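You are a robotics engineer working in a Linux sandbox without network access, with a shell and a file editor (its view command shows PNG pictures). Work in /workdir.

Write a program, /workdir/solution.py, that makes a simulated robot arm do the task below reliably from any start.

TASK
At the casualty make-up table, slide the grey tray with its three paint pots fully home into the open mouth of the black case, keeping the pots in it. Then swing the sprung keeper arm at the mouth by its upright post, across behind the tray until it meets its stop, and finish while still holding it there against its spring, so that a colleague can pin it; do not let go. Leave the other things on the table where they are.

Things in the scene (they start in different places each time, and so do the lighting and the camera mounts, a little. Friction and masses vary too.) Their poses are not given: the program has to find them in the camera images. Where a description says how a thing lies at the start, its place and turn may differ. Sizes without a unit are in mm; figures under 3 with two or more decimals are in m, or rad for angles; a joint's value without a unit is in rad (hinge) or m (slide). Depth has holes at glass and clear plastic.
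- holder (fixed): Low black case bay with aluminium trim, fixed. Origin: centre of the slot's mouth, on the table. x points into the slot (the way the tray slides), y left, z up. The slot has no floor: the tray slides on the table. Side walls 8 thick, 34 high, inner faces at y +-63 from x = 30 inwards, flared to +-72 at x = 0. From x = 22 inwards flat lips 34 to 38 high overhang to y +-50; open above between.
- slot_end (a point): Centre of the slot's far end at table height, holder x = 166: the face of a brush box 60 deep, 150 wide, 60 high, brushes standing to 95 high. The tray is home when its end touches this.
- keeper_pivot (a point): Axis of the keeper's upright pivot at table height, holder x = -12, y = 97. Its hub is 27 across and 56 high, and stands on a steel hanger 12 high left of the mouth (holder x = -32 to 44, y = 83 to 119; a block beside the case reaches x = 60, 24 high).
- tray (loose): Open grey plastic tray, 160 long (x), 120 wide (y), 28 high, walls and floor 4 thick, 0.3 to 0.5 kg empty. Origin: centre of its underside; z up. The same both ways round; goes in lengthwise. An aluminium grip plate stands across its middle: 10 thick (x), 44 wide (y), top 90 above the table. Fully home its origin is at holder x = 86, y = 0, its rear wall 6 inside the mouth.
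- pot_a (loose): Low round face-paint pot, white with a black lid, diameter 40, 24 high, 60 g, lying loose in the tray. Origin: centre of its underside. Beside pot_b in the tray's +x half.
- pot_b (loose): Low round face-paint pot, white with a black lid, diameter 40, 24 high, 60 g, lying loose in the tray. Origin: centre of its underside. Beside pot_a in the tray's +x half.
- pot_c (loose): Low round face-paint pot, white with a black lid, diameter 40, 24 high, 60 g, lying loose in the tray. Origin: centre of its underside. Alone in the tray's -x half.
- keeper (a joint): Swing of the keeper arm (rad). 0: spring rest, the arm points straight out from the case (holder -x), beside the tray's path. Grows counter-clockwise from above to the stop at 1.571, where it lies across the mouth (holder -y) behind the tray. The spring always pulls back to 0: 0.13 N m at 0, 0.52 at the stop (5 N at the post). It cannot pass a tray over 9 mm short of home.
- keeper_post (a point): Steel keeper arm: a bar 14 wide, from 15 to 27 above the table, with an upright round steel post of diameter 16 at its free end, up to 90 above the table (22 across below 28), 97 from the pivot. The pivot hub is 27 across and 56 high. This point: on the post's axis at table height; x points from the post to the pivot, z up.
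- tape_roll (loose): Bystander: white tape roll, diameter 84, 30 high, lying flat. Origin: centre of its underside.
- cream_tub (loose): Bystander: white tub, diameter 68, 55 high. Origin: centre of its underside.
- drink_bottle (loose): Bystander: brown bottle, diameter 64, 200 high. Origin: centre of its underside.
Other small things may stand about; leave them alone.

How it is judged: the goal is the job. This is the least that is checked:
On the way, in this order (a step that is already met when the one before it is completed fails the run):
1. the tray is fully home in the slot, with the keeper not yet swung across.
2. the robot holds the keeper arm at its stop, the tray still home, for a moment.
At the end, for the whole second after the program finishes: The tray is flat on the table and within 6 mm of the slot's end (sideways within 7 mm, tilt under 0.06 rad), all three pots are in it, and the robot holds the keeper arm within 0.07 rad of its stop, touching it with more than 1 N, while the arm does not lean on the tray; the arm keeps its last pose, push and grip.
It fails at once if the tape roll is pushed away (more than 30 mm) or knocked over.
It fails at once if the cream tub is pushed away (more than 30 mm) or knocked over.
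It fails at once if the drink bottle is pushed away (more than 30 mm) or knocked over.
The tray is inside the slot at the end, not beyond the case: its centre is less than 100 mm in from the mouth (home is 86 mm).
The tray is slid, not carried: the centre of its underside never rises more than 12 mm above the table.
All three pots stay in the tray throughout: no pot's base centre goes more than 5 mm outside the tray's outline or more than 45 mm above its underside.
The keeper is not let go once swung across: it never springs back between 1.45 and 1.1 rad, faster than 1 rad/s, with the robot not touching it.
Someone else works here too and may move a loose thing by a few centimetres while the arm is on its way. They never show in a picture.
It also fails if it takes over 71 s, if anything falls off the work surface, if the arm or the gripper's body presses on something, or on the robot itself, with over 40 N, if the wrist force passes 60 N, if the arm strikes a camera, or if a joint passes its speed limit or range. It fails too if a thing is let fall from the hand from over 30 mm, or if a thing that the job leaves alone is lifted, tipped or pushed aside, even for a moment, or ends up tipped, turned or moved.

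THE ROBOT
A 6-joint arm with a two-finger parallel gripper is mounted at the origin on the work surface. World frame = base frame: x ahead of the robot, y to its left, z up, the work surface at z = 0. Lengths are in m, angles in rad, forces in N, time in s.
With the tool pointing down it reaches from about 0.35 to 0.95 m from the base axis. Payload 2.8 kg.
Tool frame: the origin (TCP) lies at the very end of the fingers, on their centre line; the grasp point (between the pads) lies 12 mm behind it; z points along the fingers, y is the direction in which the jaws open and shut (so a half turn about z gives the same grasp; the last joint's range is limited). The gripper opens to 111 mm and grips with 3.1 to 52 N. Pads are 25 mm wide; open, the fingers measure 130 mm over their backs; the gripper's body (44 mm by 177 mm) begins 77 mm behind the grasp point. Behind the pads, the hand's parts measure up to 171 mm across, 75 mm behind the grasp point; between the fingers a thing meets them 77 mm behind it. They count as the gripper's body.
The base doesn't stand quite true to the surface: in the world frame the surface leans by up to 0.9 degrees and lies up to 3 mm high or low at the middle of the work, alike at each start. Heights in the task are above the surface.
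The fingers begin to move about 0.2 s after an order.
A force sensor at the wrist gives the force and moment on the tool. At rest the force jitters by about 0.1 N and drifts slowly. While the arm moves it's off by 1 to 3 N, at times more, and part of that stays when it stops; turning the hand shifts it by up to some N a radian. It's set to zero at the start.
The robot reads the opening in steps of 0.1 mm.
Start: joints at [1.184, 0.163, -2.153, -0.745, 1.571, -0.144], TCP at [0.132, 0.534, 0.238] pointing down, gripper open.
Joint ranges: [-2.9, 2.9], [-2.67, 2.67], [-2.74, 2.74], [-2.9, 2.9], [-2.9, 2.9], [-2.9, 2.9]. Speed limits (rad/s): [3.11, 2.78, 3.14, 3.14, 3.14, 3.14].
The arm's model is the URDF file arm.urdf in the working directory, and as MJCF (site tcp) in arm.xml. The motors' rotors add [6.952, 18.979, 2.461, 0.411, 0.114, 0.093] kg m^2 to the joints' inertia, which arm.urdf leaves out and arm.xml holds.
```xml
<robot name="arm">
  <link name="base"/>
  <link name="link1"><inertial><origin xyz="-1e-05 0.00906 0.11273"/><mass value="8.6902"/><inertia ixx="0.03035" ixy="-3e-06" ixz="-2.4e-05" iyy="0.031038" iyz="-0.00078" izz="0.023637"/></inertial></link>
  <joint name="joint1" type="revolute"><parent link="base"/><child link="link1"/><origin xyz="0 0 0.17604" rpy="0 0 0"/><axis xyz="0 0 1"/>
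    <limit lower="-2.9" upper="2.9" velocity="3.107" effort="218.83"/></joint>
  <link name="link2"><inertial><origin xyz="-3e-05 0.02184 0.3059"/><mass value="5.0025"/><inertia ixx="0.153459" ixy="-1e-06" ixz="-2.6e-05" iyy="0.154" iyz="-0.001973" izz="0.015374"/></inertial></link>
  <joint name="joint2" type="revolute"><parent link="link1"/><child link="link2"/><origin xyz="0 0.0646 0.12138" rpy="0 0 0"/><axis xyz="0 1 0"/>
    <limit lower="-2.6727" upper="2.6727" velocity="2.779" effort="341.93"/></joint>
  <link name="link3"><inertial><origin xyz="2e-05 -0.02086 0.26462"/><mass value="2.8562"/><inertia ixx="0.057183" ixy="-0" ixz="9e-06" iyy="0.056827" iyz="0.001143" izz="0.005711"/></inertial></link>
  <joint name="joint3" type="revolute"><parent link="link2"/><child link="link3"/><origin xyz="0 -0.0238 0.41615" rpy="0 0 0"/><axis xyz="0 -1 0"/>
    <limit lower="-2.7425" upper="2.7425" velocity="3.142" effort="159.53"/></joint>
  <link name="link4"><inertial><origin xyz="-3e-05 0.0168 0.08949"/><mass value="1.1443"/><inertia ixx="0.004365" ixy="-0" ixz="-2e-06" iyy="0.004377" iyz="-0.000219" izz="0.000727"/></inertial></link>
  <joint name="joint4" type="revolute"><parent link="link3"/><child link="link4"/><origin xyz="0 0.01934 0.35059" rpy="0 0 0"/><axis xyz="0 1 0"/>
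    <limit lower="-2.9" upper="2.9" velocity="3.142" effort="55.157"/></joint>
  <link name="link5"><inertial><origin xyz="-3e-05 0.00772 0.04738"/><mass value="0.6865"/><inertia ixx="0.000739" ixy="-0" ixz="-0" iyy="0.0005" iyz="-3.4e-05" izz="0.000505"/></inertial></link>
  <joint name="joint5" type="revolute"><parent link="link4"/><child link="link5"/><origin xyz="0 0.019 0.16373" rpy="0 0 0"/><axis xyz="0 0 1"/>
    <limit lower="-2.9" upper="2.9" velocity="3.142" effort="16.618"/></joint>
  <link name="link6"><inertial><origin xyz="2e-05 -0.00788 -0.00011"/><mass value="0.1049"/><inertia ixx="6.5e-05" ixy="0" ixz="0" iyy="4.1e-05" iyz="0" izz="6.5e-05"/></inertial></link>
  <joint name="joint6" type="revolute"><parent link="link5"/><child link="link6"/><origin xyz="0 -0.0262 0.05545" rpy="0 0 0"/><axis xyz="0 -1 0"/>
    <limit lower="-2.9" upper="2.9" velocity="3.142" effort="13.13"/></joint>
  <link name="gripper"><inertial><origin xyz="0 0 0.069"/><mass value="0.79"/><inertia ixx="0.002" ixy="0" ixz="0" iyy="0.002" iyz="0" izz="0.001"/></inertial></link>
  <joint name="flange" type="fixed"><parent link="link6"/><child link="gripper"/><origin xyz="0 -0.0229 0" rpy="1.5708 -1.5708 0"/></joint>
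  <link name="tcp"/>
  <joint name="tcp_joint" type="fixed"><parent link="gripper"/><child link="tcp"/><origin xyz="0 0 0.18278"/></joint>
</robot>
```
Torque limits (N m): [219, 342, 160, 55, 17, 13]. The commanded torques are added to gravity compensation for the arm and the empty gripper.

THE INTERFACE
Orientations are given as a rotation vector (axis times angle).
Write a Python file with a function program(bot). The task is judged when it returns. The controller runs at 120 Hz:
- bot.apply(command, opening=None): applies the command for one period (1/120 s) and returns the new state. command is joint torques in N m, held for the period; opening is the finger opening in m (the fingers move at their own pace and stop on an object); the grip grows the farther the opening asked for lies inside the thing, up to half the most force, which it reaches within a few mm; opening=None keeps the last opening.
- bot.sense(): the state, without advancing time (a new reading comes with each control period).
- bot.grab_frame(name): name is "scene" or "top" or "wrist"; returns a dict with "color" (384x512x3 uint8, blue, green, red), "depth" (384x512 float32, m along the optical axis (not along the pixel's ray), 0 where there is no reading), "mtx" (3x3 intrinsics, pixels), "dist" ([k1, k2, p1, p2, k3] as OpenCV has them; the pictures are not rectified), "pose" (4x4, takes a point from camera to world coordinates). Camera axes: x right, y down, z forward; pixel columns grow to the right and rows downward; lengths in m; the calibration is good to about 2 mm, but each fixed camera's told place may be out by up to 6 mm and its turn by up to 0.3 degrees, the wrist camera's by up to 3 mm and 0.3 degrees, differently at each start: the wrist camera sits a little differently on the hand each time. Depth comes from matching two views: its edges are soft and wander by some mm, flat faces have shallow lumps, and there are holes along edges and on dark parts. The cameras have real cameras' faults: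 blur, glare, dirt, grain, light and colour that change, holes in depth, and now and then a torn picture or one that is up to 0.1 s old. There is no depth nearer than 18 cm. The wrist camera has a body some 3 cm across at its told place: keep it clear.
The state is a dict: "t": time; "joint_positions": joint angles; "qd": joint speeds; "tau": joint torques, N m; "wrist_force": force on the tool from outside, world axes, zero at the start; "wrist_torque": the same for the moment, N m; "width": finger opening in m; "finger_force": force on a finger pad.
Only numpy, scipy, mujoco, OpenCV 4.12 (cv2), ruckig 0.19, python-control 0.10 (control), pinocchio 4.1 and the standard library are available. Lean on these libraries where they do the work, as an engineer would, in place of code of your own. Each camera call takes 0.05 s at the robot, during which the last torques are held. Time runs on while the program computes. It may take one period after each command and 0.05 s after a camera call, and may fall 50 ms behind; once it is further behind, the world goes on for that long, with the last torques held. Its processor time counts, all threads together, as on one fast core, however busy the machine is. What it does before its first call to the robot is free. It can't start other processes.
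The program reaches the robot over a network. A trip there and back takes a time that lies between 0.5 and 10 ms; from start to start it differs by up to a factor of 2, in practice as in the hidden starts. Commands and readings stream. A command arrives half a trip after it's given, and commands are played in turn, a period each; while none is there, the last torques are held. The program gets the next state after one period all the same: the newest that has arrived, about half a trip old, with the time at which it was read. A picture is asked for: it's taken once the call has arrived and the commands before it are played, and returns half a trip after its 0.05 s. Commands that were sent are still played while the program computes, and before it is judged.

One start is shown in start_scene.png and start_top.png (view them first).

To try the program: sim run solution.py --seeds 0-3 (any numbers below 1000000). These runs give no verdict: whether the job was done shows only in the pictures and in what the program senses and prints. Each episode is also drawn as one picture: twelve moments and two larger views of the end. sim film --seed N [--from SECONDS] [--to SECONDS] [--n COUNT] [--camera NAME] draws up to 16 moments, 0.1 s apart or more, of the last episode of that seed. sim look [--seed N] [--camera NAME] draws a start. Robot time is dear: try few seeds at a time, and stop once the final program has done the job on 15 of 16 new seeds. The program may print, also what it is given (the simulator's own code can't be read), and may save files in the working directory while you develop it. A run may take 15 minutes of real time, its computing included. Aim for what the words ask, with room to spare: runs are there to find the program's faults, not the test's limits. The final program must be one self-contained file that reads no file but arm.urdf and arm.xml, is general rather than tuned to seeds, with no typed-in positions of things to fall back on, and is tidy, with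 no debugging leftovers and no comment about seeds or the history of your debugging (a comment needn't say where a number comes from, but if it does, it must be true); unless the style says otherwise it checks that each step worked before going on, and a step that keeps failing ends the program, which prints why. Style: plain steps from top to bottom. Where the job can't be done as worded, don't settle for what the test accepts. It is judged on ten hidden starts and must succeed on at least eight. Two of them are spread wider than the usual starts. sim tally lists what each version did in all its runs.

View /workdir/start_scene.png

View /workdir/start_top.png

```bash
cd /workdir; ls -la; cat arm.xml; sim --help; nproc
```

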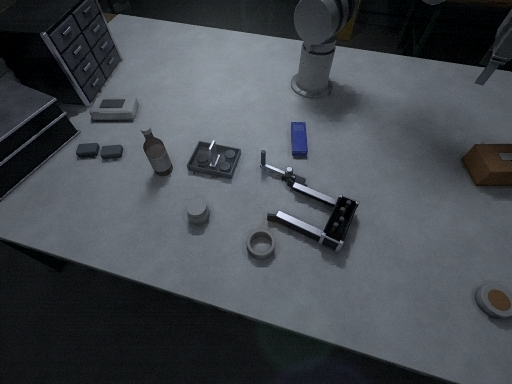

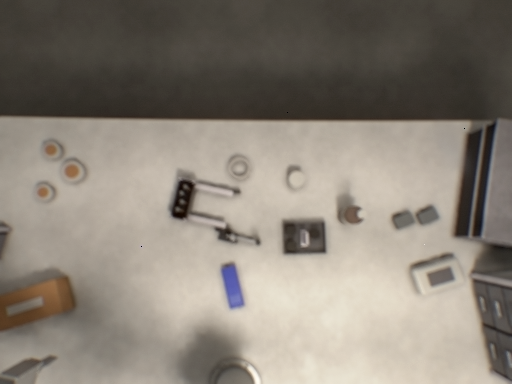

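```text
total 492
drwxr-xr-x  3 agent agent   4096 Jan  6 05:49 .
drwxr-xr-x 23 root  root    4096 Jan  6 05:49 ..
-rw-r--r--  1 agent agent   3052 Jan  1  1970 arm.urdf
-rw-r--r--  1 agent agent   2086 Jan  1  1970 arm.xml
drwxr-xr-x  2 agent agent   4096 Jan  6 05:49 pics
-rw-r--r--  1 agent agent 278829 Jan  1  1970 start_scene.png
-rw-r--r--  1 agent agent 200218 Jan  1  1970 start_top.png
<mujoco model="arm">
  <compiler angle="radian" eulerseq="XYZ"/>
  <worldbody>
    <body name="link1" pos="0 0 0.17604" euler="0 0 0">
      <joint name="joint1" axis="0 0 1" range="-2.9 2.9" armature="6.95"/>
      <inertial pos="-1e-05 0.00906 0.11273" mass="8.6902" fullinertia="0.03035 0.031038 0.023637 -3e-06 -2.4e-05 -0.00078"/>
      <body name="link2" pos="0 0.0646 0.12138" euler="0 0 0">
        <joint name="joint2" axis="0 1 0" range="-2.6727 2.6727" armature="19"/>
        <inertial pos="-3e-05 0.02184 0.3059" mass="5.0025" fullinertia="0.153459 0.154 0.015374 -1e-06 -2.6e-05 -0.001973"/>
        <body name="link3" pos="0 -0.0238 0.41615" euler="0 0 0">
          <joint name="joint3" axis="0 -1 0" range="-2.7425 2.7425" armature="2.46"/>
          <inertial pos="2e-05 -0.02086 0.26462" mass="2.8562" fullinertia="0.057183 0.056827 0.005711 -0 9e-06 0.001143"/>
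          <body name="link4" pos="0 0.01934 0.35059" euler="0 0 0">
            <joint name="joint4" axis="0 1 0" range="-2.9 2.9" armature="0.411"/>
            <inertial pos="-3e-05 0.0168 0.08949" mass="1.1443" fullinertia="0.004365 0.004377 0.000727 -0 -2e-06 -0.000219"/>
            <body name="link5" pos="0 0.019 0.16373" euler="0 0 0">
              <joint name="joint5" axis="0 0 1" range="-2.9 2.9" armature="0.114"/>
              <inertial pos="-3e-05 0.00772 0.04738" mass="0.6865" fullinertia="0.000739 0.0005 0.000505 -0 -0 -3.4e-05"/>
              <body name="link6" pos="0 -0.0262 0.05545" euler="0 0 0">
                <joint name="joint6" axis="0 -1 0" range="-2.9 2.9" armature="0.0932"/>
                <inertial pos="2e-05 -0.00788 -0.00011" mass="0.1049" fullinertia="6.5e-05 4.1e-05 6.5e-05 0 0 0"/>
                <body name="gripper" pos="0 -0.0229 0" euler="1.5708 -1.5708 0">
                  <inertial pos="0 0 0.069" mass="0.79" diaginertia="0.002 0.002 0.001"/>
                  <site name="tcp" pos="0 0 0.18278"/>
                </body>
              </body>
            </body>
          </body>
        </body>
      </body>
    </body>
  </worldbody>
</mujoco>usage: sim [-h] {run,look,film,tally} ...

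positional arguments:
  {run,look,film,tally}

options:
  -h, --help            show this help message and exit
4
```

```bash
cd /workdir; sim run --help; sim look --help; sim film --help; for s in 1 2 3 4 5 6; do sim look --seed $s --camera top; done; ls pics; python -c "import matplotlib; print(1)"
```

```text
usage: sim run [-h] [--seeds SEEDS] [--film] program

positional arguments:
  program

options:
  -h, --help     show this help message and exit
  --seeds SEEDS
  --film
usage: sim look [-h] [--seed SEED] [--camera CAMERA]

options:
  -h, --help       show this help message and exit
  --seed SEED
  --camera CAMERA
usage: sim film [-h] [--seed SEED] [--from START] [--to STOP] [--n N]
                [--camera CAMERA]

options:
  -h, --help       show this help message and exit
  --seed SEED
  --from START
  --to STOP
  --n N
  --camera CAMERA
picture: /workdir/pics/look_1.png
picture: /workdir/pics/look_2.png
picture: /workdir/pics/look_3.png
picture: /workdir/pics/look_4.png
picture: /workdir/pics/look_5.png
picture: /workdir/pics/look_6.png
look_1.png
look_2.png
look_3.png
look_4.png
look_5.png
look_6.png
1
```

```bash
cd /workdir; for s in 7 8 9 10 11 12; do sim look --seed $s --camera top >/dev/null; done; python -c "
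import cv2,numpy as np
im=[cv2.imread(f'pics/look_{i}.png') for i in range(1,13)]
print(im[0].shape)
im=[cv2.resize(i,(512,384))[90:] for i in im]
cv2.imwrite('m.png',np.vstack([np.hstack(im[i:i+3]) for i in (0,3,6,9)]))"; sim look --seed 1 --camera wrist
```

View /workdir/m.png

View /workdir/pics/look_1.png

```text
(384, 512, 3)
picture: /workdir/pics/look_13.png
```

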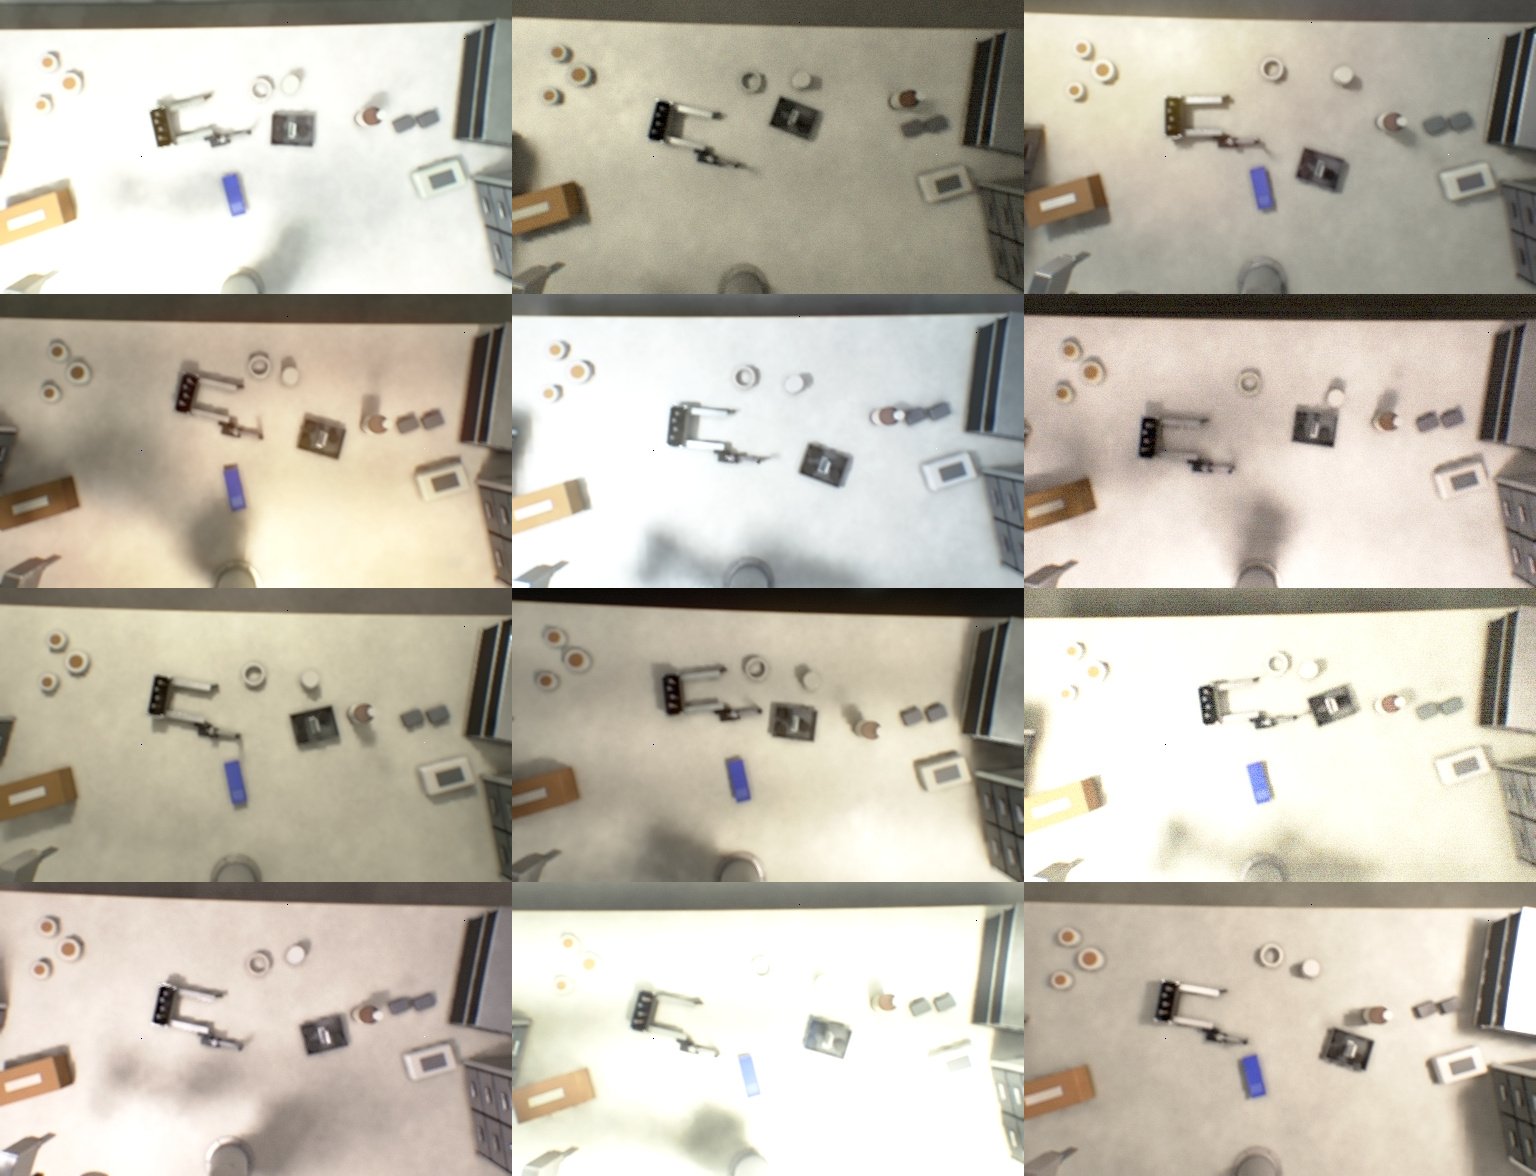

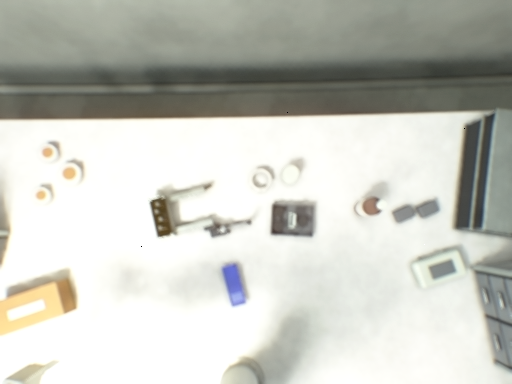

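```bash
cd /workdir; mkdir -p data; cat > probe.py <<'E'
import numpy as np, mujoco, pickle, time
from scipy.spatial.transform import Rotation as Rot
DT=1/120
m=mujoco.MjModel.from_xml_path('arm.xml'); d=mujoco.MjData(m)
def fk(q):
    d.qpos[:]=q; mujoco.mj_kinematics(m,d); mujoco.mj_comPos(m,d)
    J=np.zeros((6,6)); mujoco.mj_jacSite(m,d,J[:3],J[3:],0)
    return d.site_xpos[0].copy(), d.site_xmat[0].reshape(3,3).copy(), J
def ik(p,R,q):
    q=q.copy()
    for i in range(50):
        a,B,J=fk(q); e=np.r_[p-a,Rot.from_matrix(R@B.T).as_rotvec()]
        if abs(e).max()<1e-6: break
        s=np.linalg.solve(J,e); q+=s*min(1,.3/abs(s).max())
    return q
def down(y): 
    c,s=np.cos(y),np.sin(y); return np.array([[c,s,0],[s,-c,0],[0,0,-1.]])
def program(bot):
    s=bot.sense(); print(s); q0=np.array(s['joint_positions']); p,R,_=fk(q0); print(p,R)
    out={'log':[], 'fr':[]}
    def grab(n):
        f=bot.grab_frame(n); f['name']=n; f['q']=bot.sense()['joint_positions']; out['fr'].append(f)
    for n in ['top','scene','top','scene','top','scene','wrist']: grab(n)
    T=np.eye(4);T[:3,:3]=R;T[:3,3]=p; print(np.linalg.inv(T)@out['fr'][-1]['pose'])
    I=np.zeros(6)
    def step(q,v,a):
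        nonlocal s,I
        s=bot.sense()
        d.qpos[:]=q; d.qvel[:]=0; mujoco.mj_forward(m,d); M=np.zeros((6,6)); mujoco.mj_fullM(m,d,M) if False else None
        for i in range(6):
            e=np.zeros(6); e[i]=1; mujoco.mj_mulM(m,d,M[i],e)
        g=d.qfrc_bias.copy(); d.qvel[:]=v; mujoco.mj_forward(m,d); c=d.qfrc_bias-g
        e=q-s['joint_positions']; ev=v-s['qd']; w=20
        I+=e*DT
        tau=M@(a+w*w*e+1.6*w*ev+w*w*4*I)+c
        s=bot.apply(tau); out['log'].append(np.r_[s['t'],q,v,s['joint_positions'],s['qd'],tau,s['wrist_force'],a,s['tau']])
    def go(q1,T):
        nonlocal q0
        for k in range(int(T/DT)+1):
            u=min(1,k*DT/T); D=q1-q0
            step(q0+D*(10*u**3-15*u**4+6*u**5),D*(30*u**2-60*u**3+30*u**4)/T,D*(60*u-180*u**2+120*u**3)/T/T)
        q0=q1
        for k in range(60): step(q1,np.zeros(6),np.zeros(6))
    y0=np.arctan2(R[1,0],R[0,0]); print(y0)
    go(ik(np.array([.2,.5,.33]),R,q0),1)
    for x,y,z,yaw in [(.55,.1,.3,np.pi/2),(.55,.1,.2,np.pi/2),(.55,0,.2,np.pi/2),(.55,-.1,.25,np.pi/2),(.55,-.2,.28,np.pi/2)]:
        q=ik(np.array([x,y,z]),down(yaw),q0); print(q); go(q,2.5 if z==.3 else 1); grab('wrist'); grab('wrist')
    pickle.dump(out,open(f'data/p{int(time.time()*10)}.pkl','wb'))
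E
python -c "
from probe import *
q=np.array([1.184, 0.163, -2.153, -0.745, 1.571, -0.144]);print(fk(q)[:2])
for y in (-1.57,0,1.57,3.14): print(ik(np.array([.55,0,.3]),down(y),q))
"
```

View /workdir/pics/look_13.png

```text
(array([0.13199677, 0.53398879, 0.23838663]), array([[ 2.40421435e-01,  9.70668564e-01, -2.69022052e-04],
       [ 9.70668586e-01, -2.40421471e-01, -1.10912886e-04],
       [-1.72338329e-04, -2.34465420e-04, -9.99999958e-01]]))
[-0.14439208  0.05965815 -2.05346078 -0.54231897  1.5707958   1.42560425]
[-0.14439214  0.05965962 -2.05346441 -0.54232822  1.57079269 -0.14439581]
[-0.14439218  0.05965953 -2.0534646  -0.54233144  1.57079685 -1.71439585]
[-0.14439245  0.05965867 -2.05346248 -0.5423243   1.57079996 -3.28439613]
```

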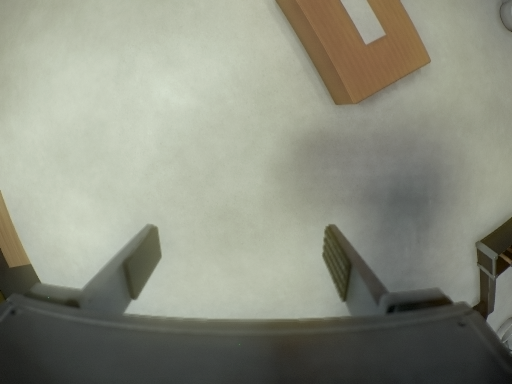

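```bash
cd /workdir; sed -i 's/for x,y,z,yaw in .*/for x,y,z,yaw in [(.5,.12,.3,0),(.5,.12,.18,0),(.5,0,.2,0),(.5,-.15,.28,0)]:/' probe.py; sim run probe.py --seeds 1-2; ls data pics
```

```text
seed 1: ran (11.19 s)
  peaks (forces smoothed over 0.04 s; joint_speed as a share of its limit): {'wrist_N': 1.27, 'joint_speed': 0.26}
  printed:
    {'t': 0.0, 'joint_positions': array([ 1.18360599,  0.16308079, -2.15383331, -0.74449586,  1.57080333,
           -0.14439735]), 'qd': array([-0.00058976,  0.00061503, -0.00271305, -0.00014632,  0.00339887,
            0.00262516]), 'tau': array([-1.46070745e-01, -2.26110009e+01,  1.67103660e+01, -4.39429553e+00,
            2.10687791e-02,  2.55022945e-02]), 'wrist_force': array([0., 0., 0.]), 'wrist_torque': array([0.00611318, 0.00407522, 0.00230351]), 'finger_force': 0.0, 'width': 0.111012}
    [0.13205553 0.53344413 0.23783518] [[ 2.40417705e-01  9.70669326e-01 -6.22470617e-04]
     [ 9.70668200e-01 -2.40418387e-01 -1.49832350e-03]
     [-1.60403005e-03 -2.43988935e-04 -9.99998684e-01]]
    [[ 2.58666464e-04 -9.55583123e-01 -2.94721612e-01  8.43293994e-02]
     [ 9.99999918e-01  1.55443738e-04  3.73664592e-04  8.56812150e-03]
     [-3.11254948e-04 -2.94721684e-01  9.55583085e-01 -1.61971315e-01]
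     [ 0.00000000e+00  0.00000000e+00  0.00000000e+00  1.00000000e+00]]
    1.3279998535153863
    [ 0.08102166 -0.02651678 -2.14161759 -0.54430419  1.57079267  0.08101799]
    [ 0.08102166  0.22649485 -2.3237752  -0.97947343  1.57079267  0.08101799]
    [-0.15894807  0.14479184 -2.33853393 -0.91253002  1.5707927  -0.15895175]
    [-0.44364806  0.02391769 -2.15942028 -0.61254322  1.57079301 -0.44365173]
seed 2: ran (11.13 s)
  peaks (forces smoothed over 0.04 s; joint_speed as a share of its limit): {'wrist_N': 1.2, 'joint_speed': 0.26}
  printed:
    {'t': 0.0, 'joint_positions': array([ 1.18361388,  0.16308099, -2.15382954, -0.74449057,  1.57079696,
           -0.14439265]), 'qd': array([-0.0009795 , -0.0013363 ,  0.00194331,  0.0011114 ,  0.00188447,
           -0.00239999]), 'tau': array([-1.51907826e-01, -2.26351275e+01,  1.66957497e+01, -4.39890591e+00,
           -6.69317045e-03, -1.97020239e-02]), 'wrist_force': array([0., 0., 0.]), 'wrist_torque': array([-9.38442808e-05,  8.88111799e-04,  6.69719292e-04]), 'finger_force': 0.0, 'width': 0.111012}
    [0.13205289 0.5334451  0.23783571] [[ 2.40414611e-01  9.70670095e-01 -6.17205101e-04]
     [ 9.70668962e-01 -2.40415286e-01 -1.50232581e-03]
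     [-1.60664828e-03 -2.37920759e-04 -9.99998681e-01]]
    [[ 2.55104350e-04 -9.55583881e-01 -2.94719156e-01  8.43285898e-02]
     [ 9.99999921e-01  1.53799306e-04  3.66912668e-04  8.56809560e-03]
     [-3.05288230e-04 -2.94719226e-01  9.55583845e-01 -1.61969205e-01]
     [ 0.00000000e+00  0.00000000e+00  0.00000000e+00  1.00000000e+00]]
    1.3280030396846174
    [ 0.08102166 -0.02651678 -2.14161759 -0.54430419  1.57079267  0.08101799]
    [ 0.08102166  0.22649485 -2.3237752  -0.97947343  1.57079267  0.08101799]
    [-0.15894807  0.14479184 -2.33853393 -0.91253002  1.5707927  -0.15895175]
    [-0.44364806  0.02391769 -2.15942028 -0.61254322  1.57079301 -0.44365173]
seed 1 drawn, picture: /workdir/pics/film_2_1.png
seed 2 drawn, picture: /workdir/pics/film_2_2.png
2 run
data:
p17992146400.pkl
p17992146403.pkl

pics:
film_2_1.png
film_2_2.png
look_1.png
look_10.png
look_11.png
look_12.png
look_13.png
look_2.png
look_3.png
look_4.png
look_5.png
look_6.png
look_7.png
look_8.png
look_9.png
```

```bash
cd /workdir; cat > vis.py <<'E'
import pickle,glob,cv2,numpy as np
import matplotlib; matplotlib.use('Agg'); import matplotlib.pyplot as plt
def cloud(f):
    v,u=np.mgrid[:384,:512]; xy=cv2.undistortPoints(np.stack([u,v],-1).reshape(-1,1,2).astype(float),f['mtx'],np.array(f['dist'])).reshape(384,512,2)
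    P=np.dstack([xy,np.ones((384,512))])*f['depth'][...,None]
    P=P@f['pose'][:3,:3].T+f['pose'][:3,3]; P[f['depth']==0]=np.nan; return P
if __name__=='__main__':
  o=pickle.load(open(sorted(glob.glob('data/p*'))[0],'rb'))
  fr=o['fr']; rows=[]
  for i in (0,1,7,9,11,13):
    f=fr[i]; print(f['name'],f['mtx'],f['dist'],f['pose'][:3,3]); z=cloud(f)[...,2]
    c=cv2.applyColorMap((np.clip(np.nan_to_num(z+.015)/.115,0,1)*255).astype('u1'),cv2.COLORMAP_TURBO); c[np.isnan(z)]=255
    rows.append(np.hstack([f['color'],c]))
  cv2.imwrite('m.png',np.vstack([np.hstack(rows[i:i+2]) for i in (0,2,4)]))
  L=np.array(o['log']); fig,a=plt.subplots(4,1,figsize=(14,12))
  a[0].plot(L[:,0],(L[:,1:7]-L[:,13:19])*1e3);a[1].plot(L[:,0],L[:,7:13]);a[2].plot(L[:,0],L[:,25:31]);a[3].plot(L[:,0],L[:,31:34]);a[0].legend('123456');plt.savefig('n.png')
E
python vis.py
```

View /workdir/m.png

View /workdir/n.png

```text
top [[321.2    0.   255.82]
 [  0.   321.2  204.78]
 [  0.     0.     1.  ]] [0.0427 0.     0.     0.     0.    ] [ 0.57560224 -0.04285753  1.23648665]
scene [[278.93333333   0.         255.76666667]
 [  0.         278.93333333 191.76666667]
 [  0.           0.           1.        ]] [0. 0. 0. 0. 0.] [1.10208513 0.10609062 0.78430579]
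wrist [[272.288   0.    255.5  ]
 [  0.    271.96  191.5  ]
 [  0.      0.      1.   ]] [-0.18379  0.02     0.       0.       0.     ] [0.58438376 0.1109629  0.46197225]
wrist [[272.288   0.    255.5  ]
 [  0.    271.96  191.5  ]
 [  0.      0.      1.   ]] [-0.18379  0.02     0.       0.       0.     ] [0.58441454 0.11096509 0.34264608]
wrist [[272.288   0.    255.5  ]
 [  0.    271.96  191.5  ]
 [  0.      0.      1.   ]] [-0.18379  0.02     0.       0.       0.     ] [ 0.58427509 -0.00898699  0.36194625]
wrist [[272.288   0.    255.5  ]
 [  0.    271.96  191.5  ]
 [  0.      0.      1.   ]] [-0.18379  0.02     0.       0.       0.     ] [ 0.5840905  -0.15908362  0.44160545]
```

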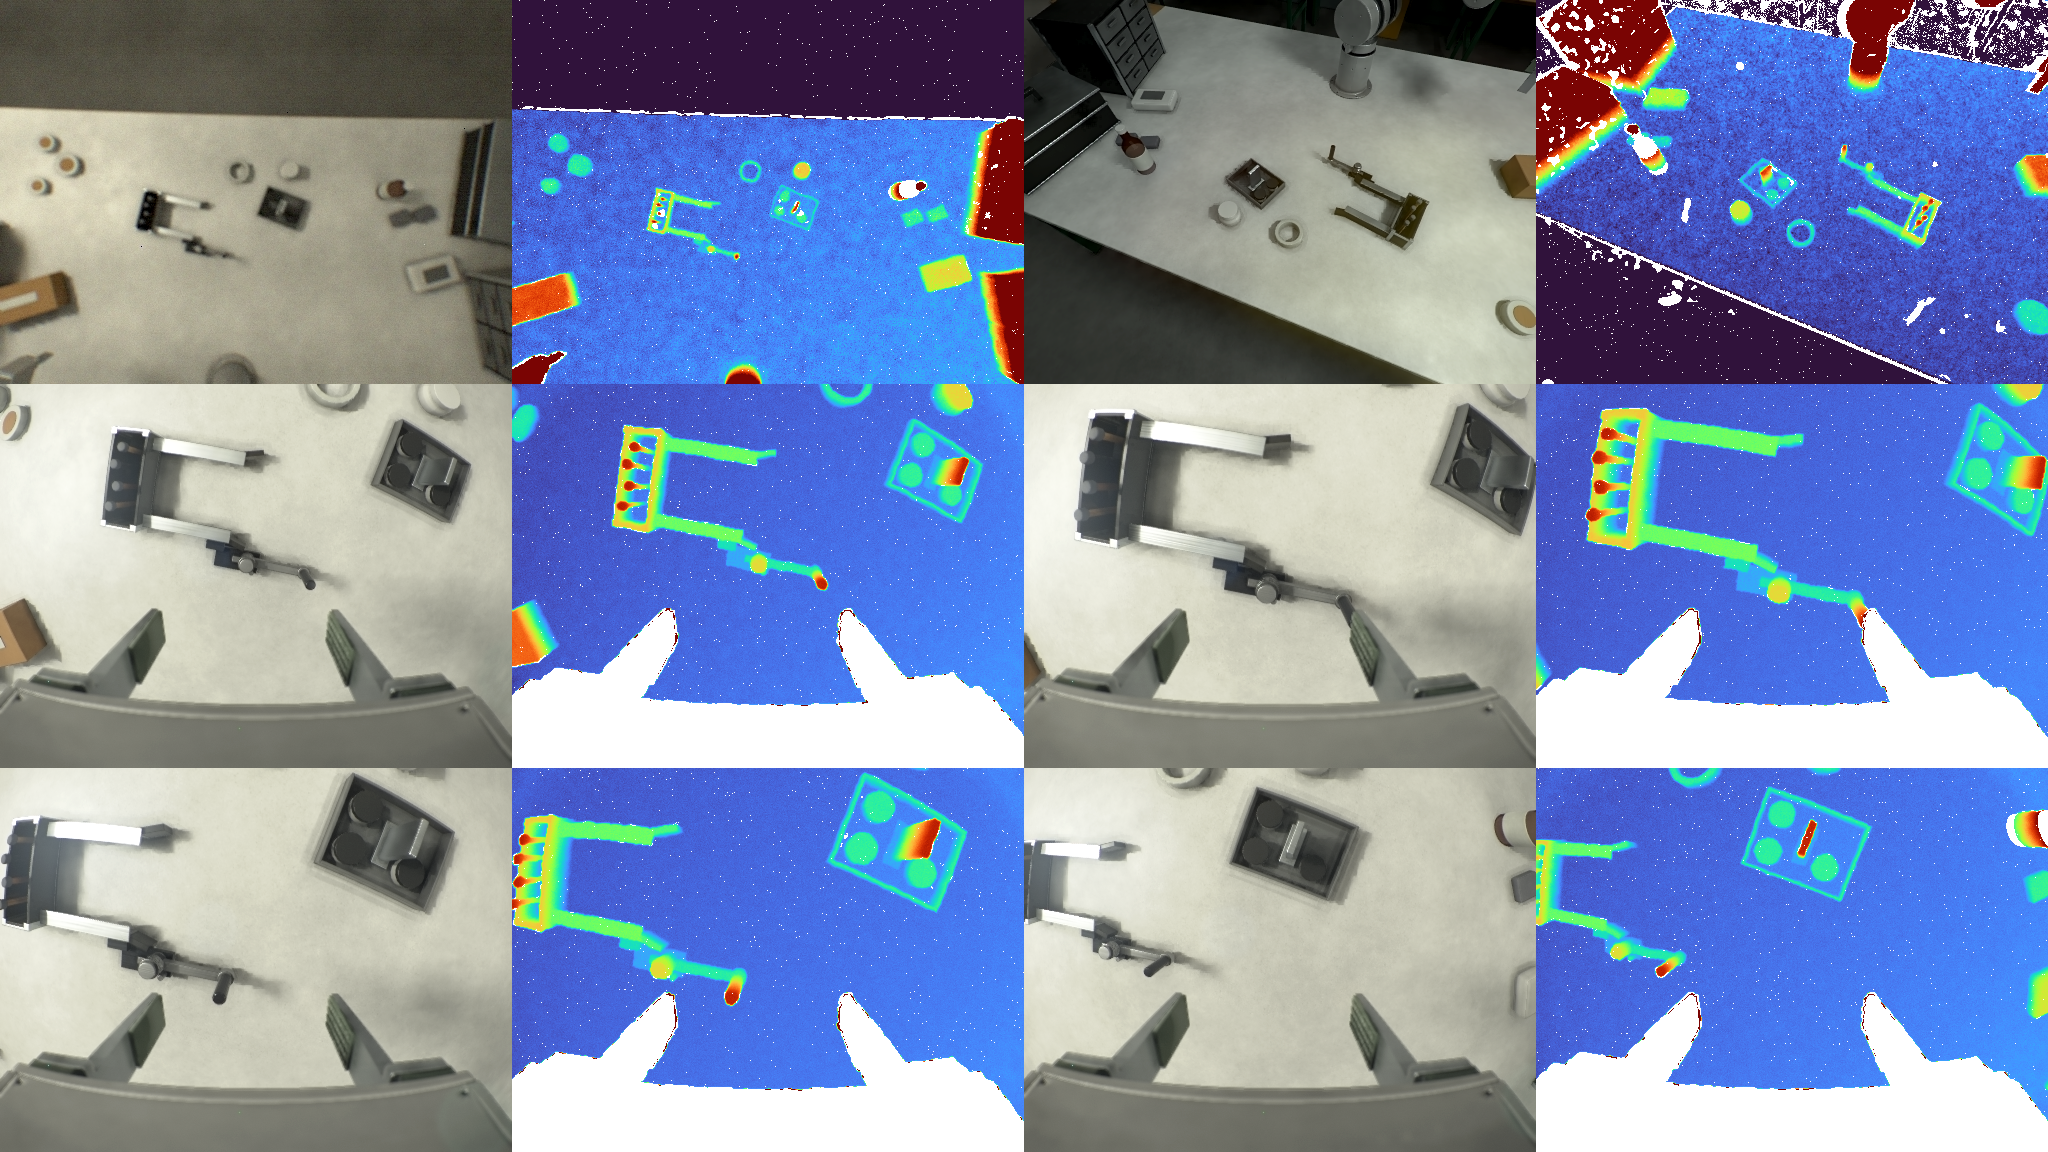

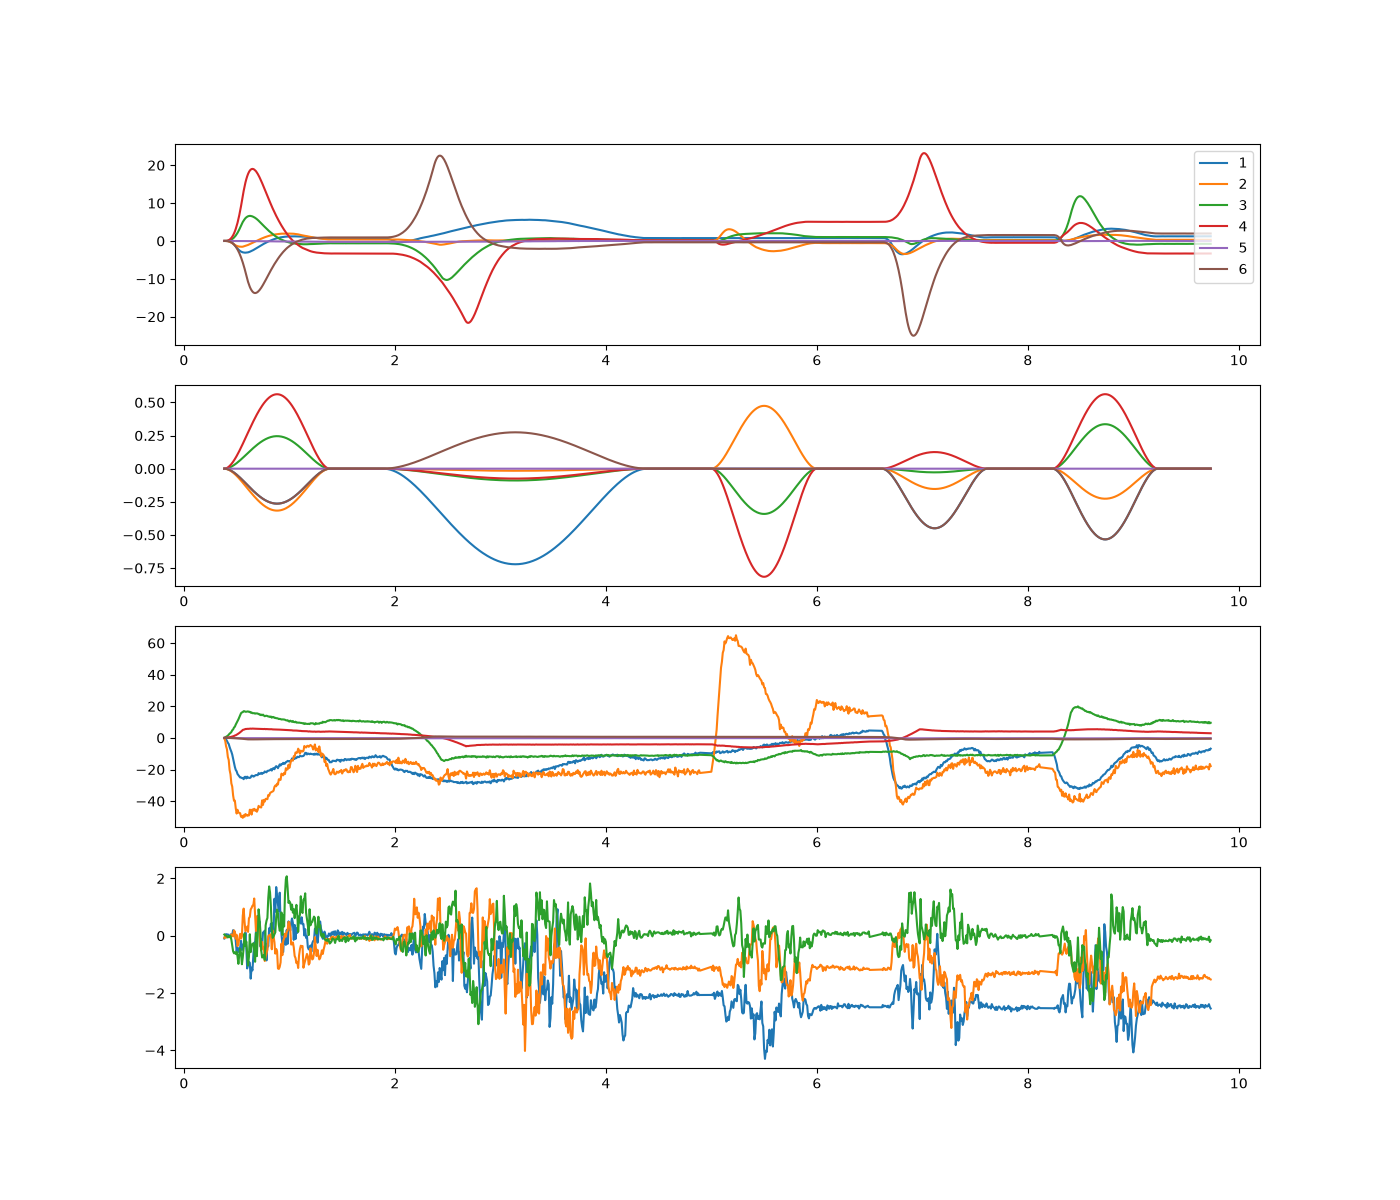

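```bash
cd /workdir; cat > fr.py <<'E'
from vis import *; from probe import m,d; import mujoco
from scipy.signal import savgol_filter as sg
fig,a=plt.subplots(2,3,figsize=(16,10))
for fn in sorted(glob.glob('data/p*')):
  L=np.array(pickle.load(open(fn,'rb'))['log']); q=L[:,13:19]; v=L[:,19:25]; acc=sg(v,11,2,deriv=1,delta=1/120,axis=0); tau=np.roll(L[:,25:31],1,0)
  r=[]
  for i in range(len(L)):
    d.qpos[:]=q[i]; d.qvel[:]=0; d.qacc[:]=0; mujoco.mj_inverse(m,d); g=d.qfrc_inverse.copy(); d.qvel[:]=v[i]; d.qacc[:]=acc[i]; mujoco.mj_inverse(m,d); r.append(np.r_[tau[i]-(d.qfrc_inverse-g),g])
  r=np.array(r)
  for j in range(6):
    a.flat[j].plot(v[:,j],r[:,j],'.',ms=2); k=abs(v[:,j])>.03
    if k.sum()>20: print(j,np.linalg.lstsq(np.c_[np.sign(v[k,j]),v[k,j]],r[k,j],rcond=None)[0])
  print('noise',v[-40:].std(0),q[-40:].std(0), np.diff(L[:,0]).max())
plt.savefig('n.png')
E
python fr.py
```

View /workdir/n.png

```text
0 [14.83550399 14.9382161 ]
1 [22.09939444 26.87461803]
2 [11.15924686  6.65292938]
3 [4.14457828 2.00536071]
5 [0.71198754 0.31062115]
noise [0.00161569 0.00162095 0.0017167  0.00149694 0.00181262 0.0019314 ] [4.81007173e-06 5.08250090e-06 4.29971136e-06 4.72993395e-06
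 3.76573487e-06 5.00785065e-06] 0.1166999999999998
0 [14.98063074 14.29492865]
1 [22.58688951 22.87622406]
2 [11.22878951  5.90803675]
3 [4.15121979 1.95723107]
5 [0.71747209 0.28265956]
noise [0.00139228 0.00142419 0.00148358 0.00173922 0.00150478 0.00151458] [3.81961803e-06 3.95434830e-06 4.46629424e-06 4.91907270e-06
 4.54572390e-06 5.55300261e-06] 0.125
```

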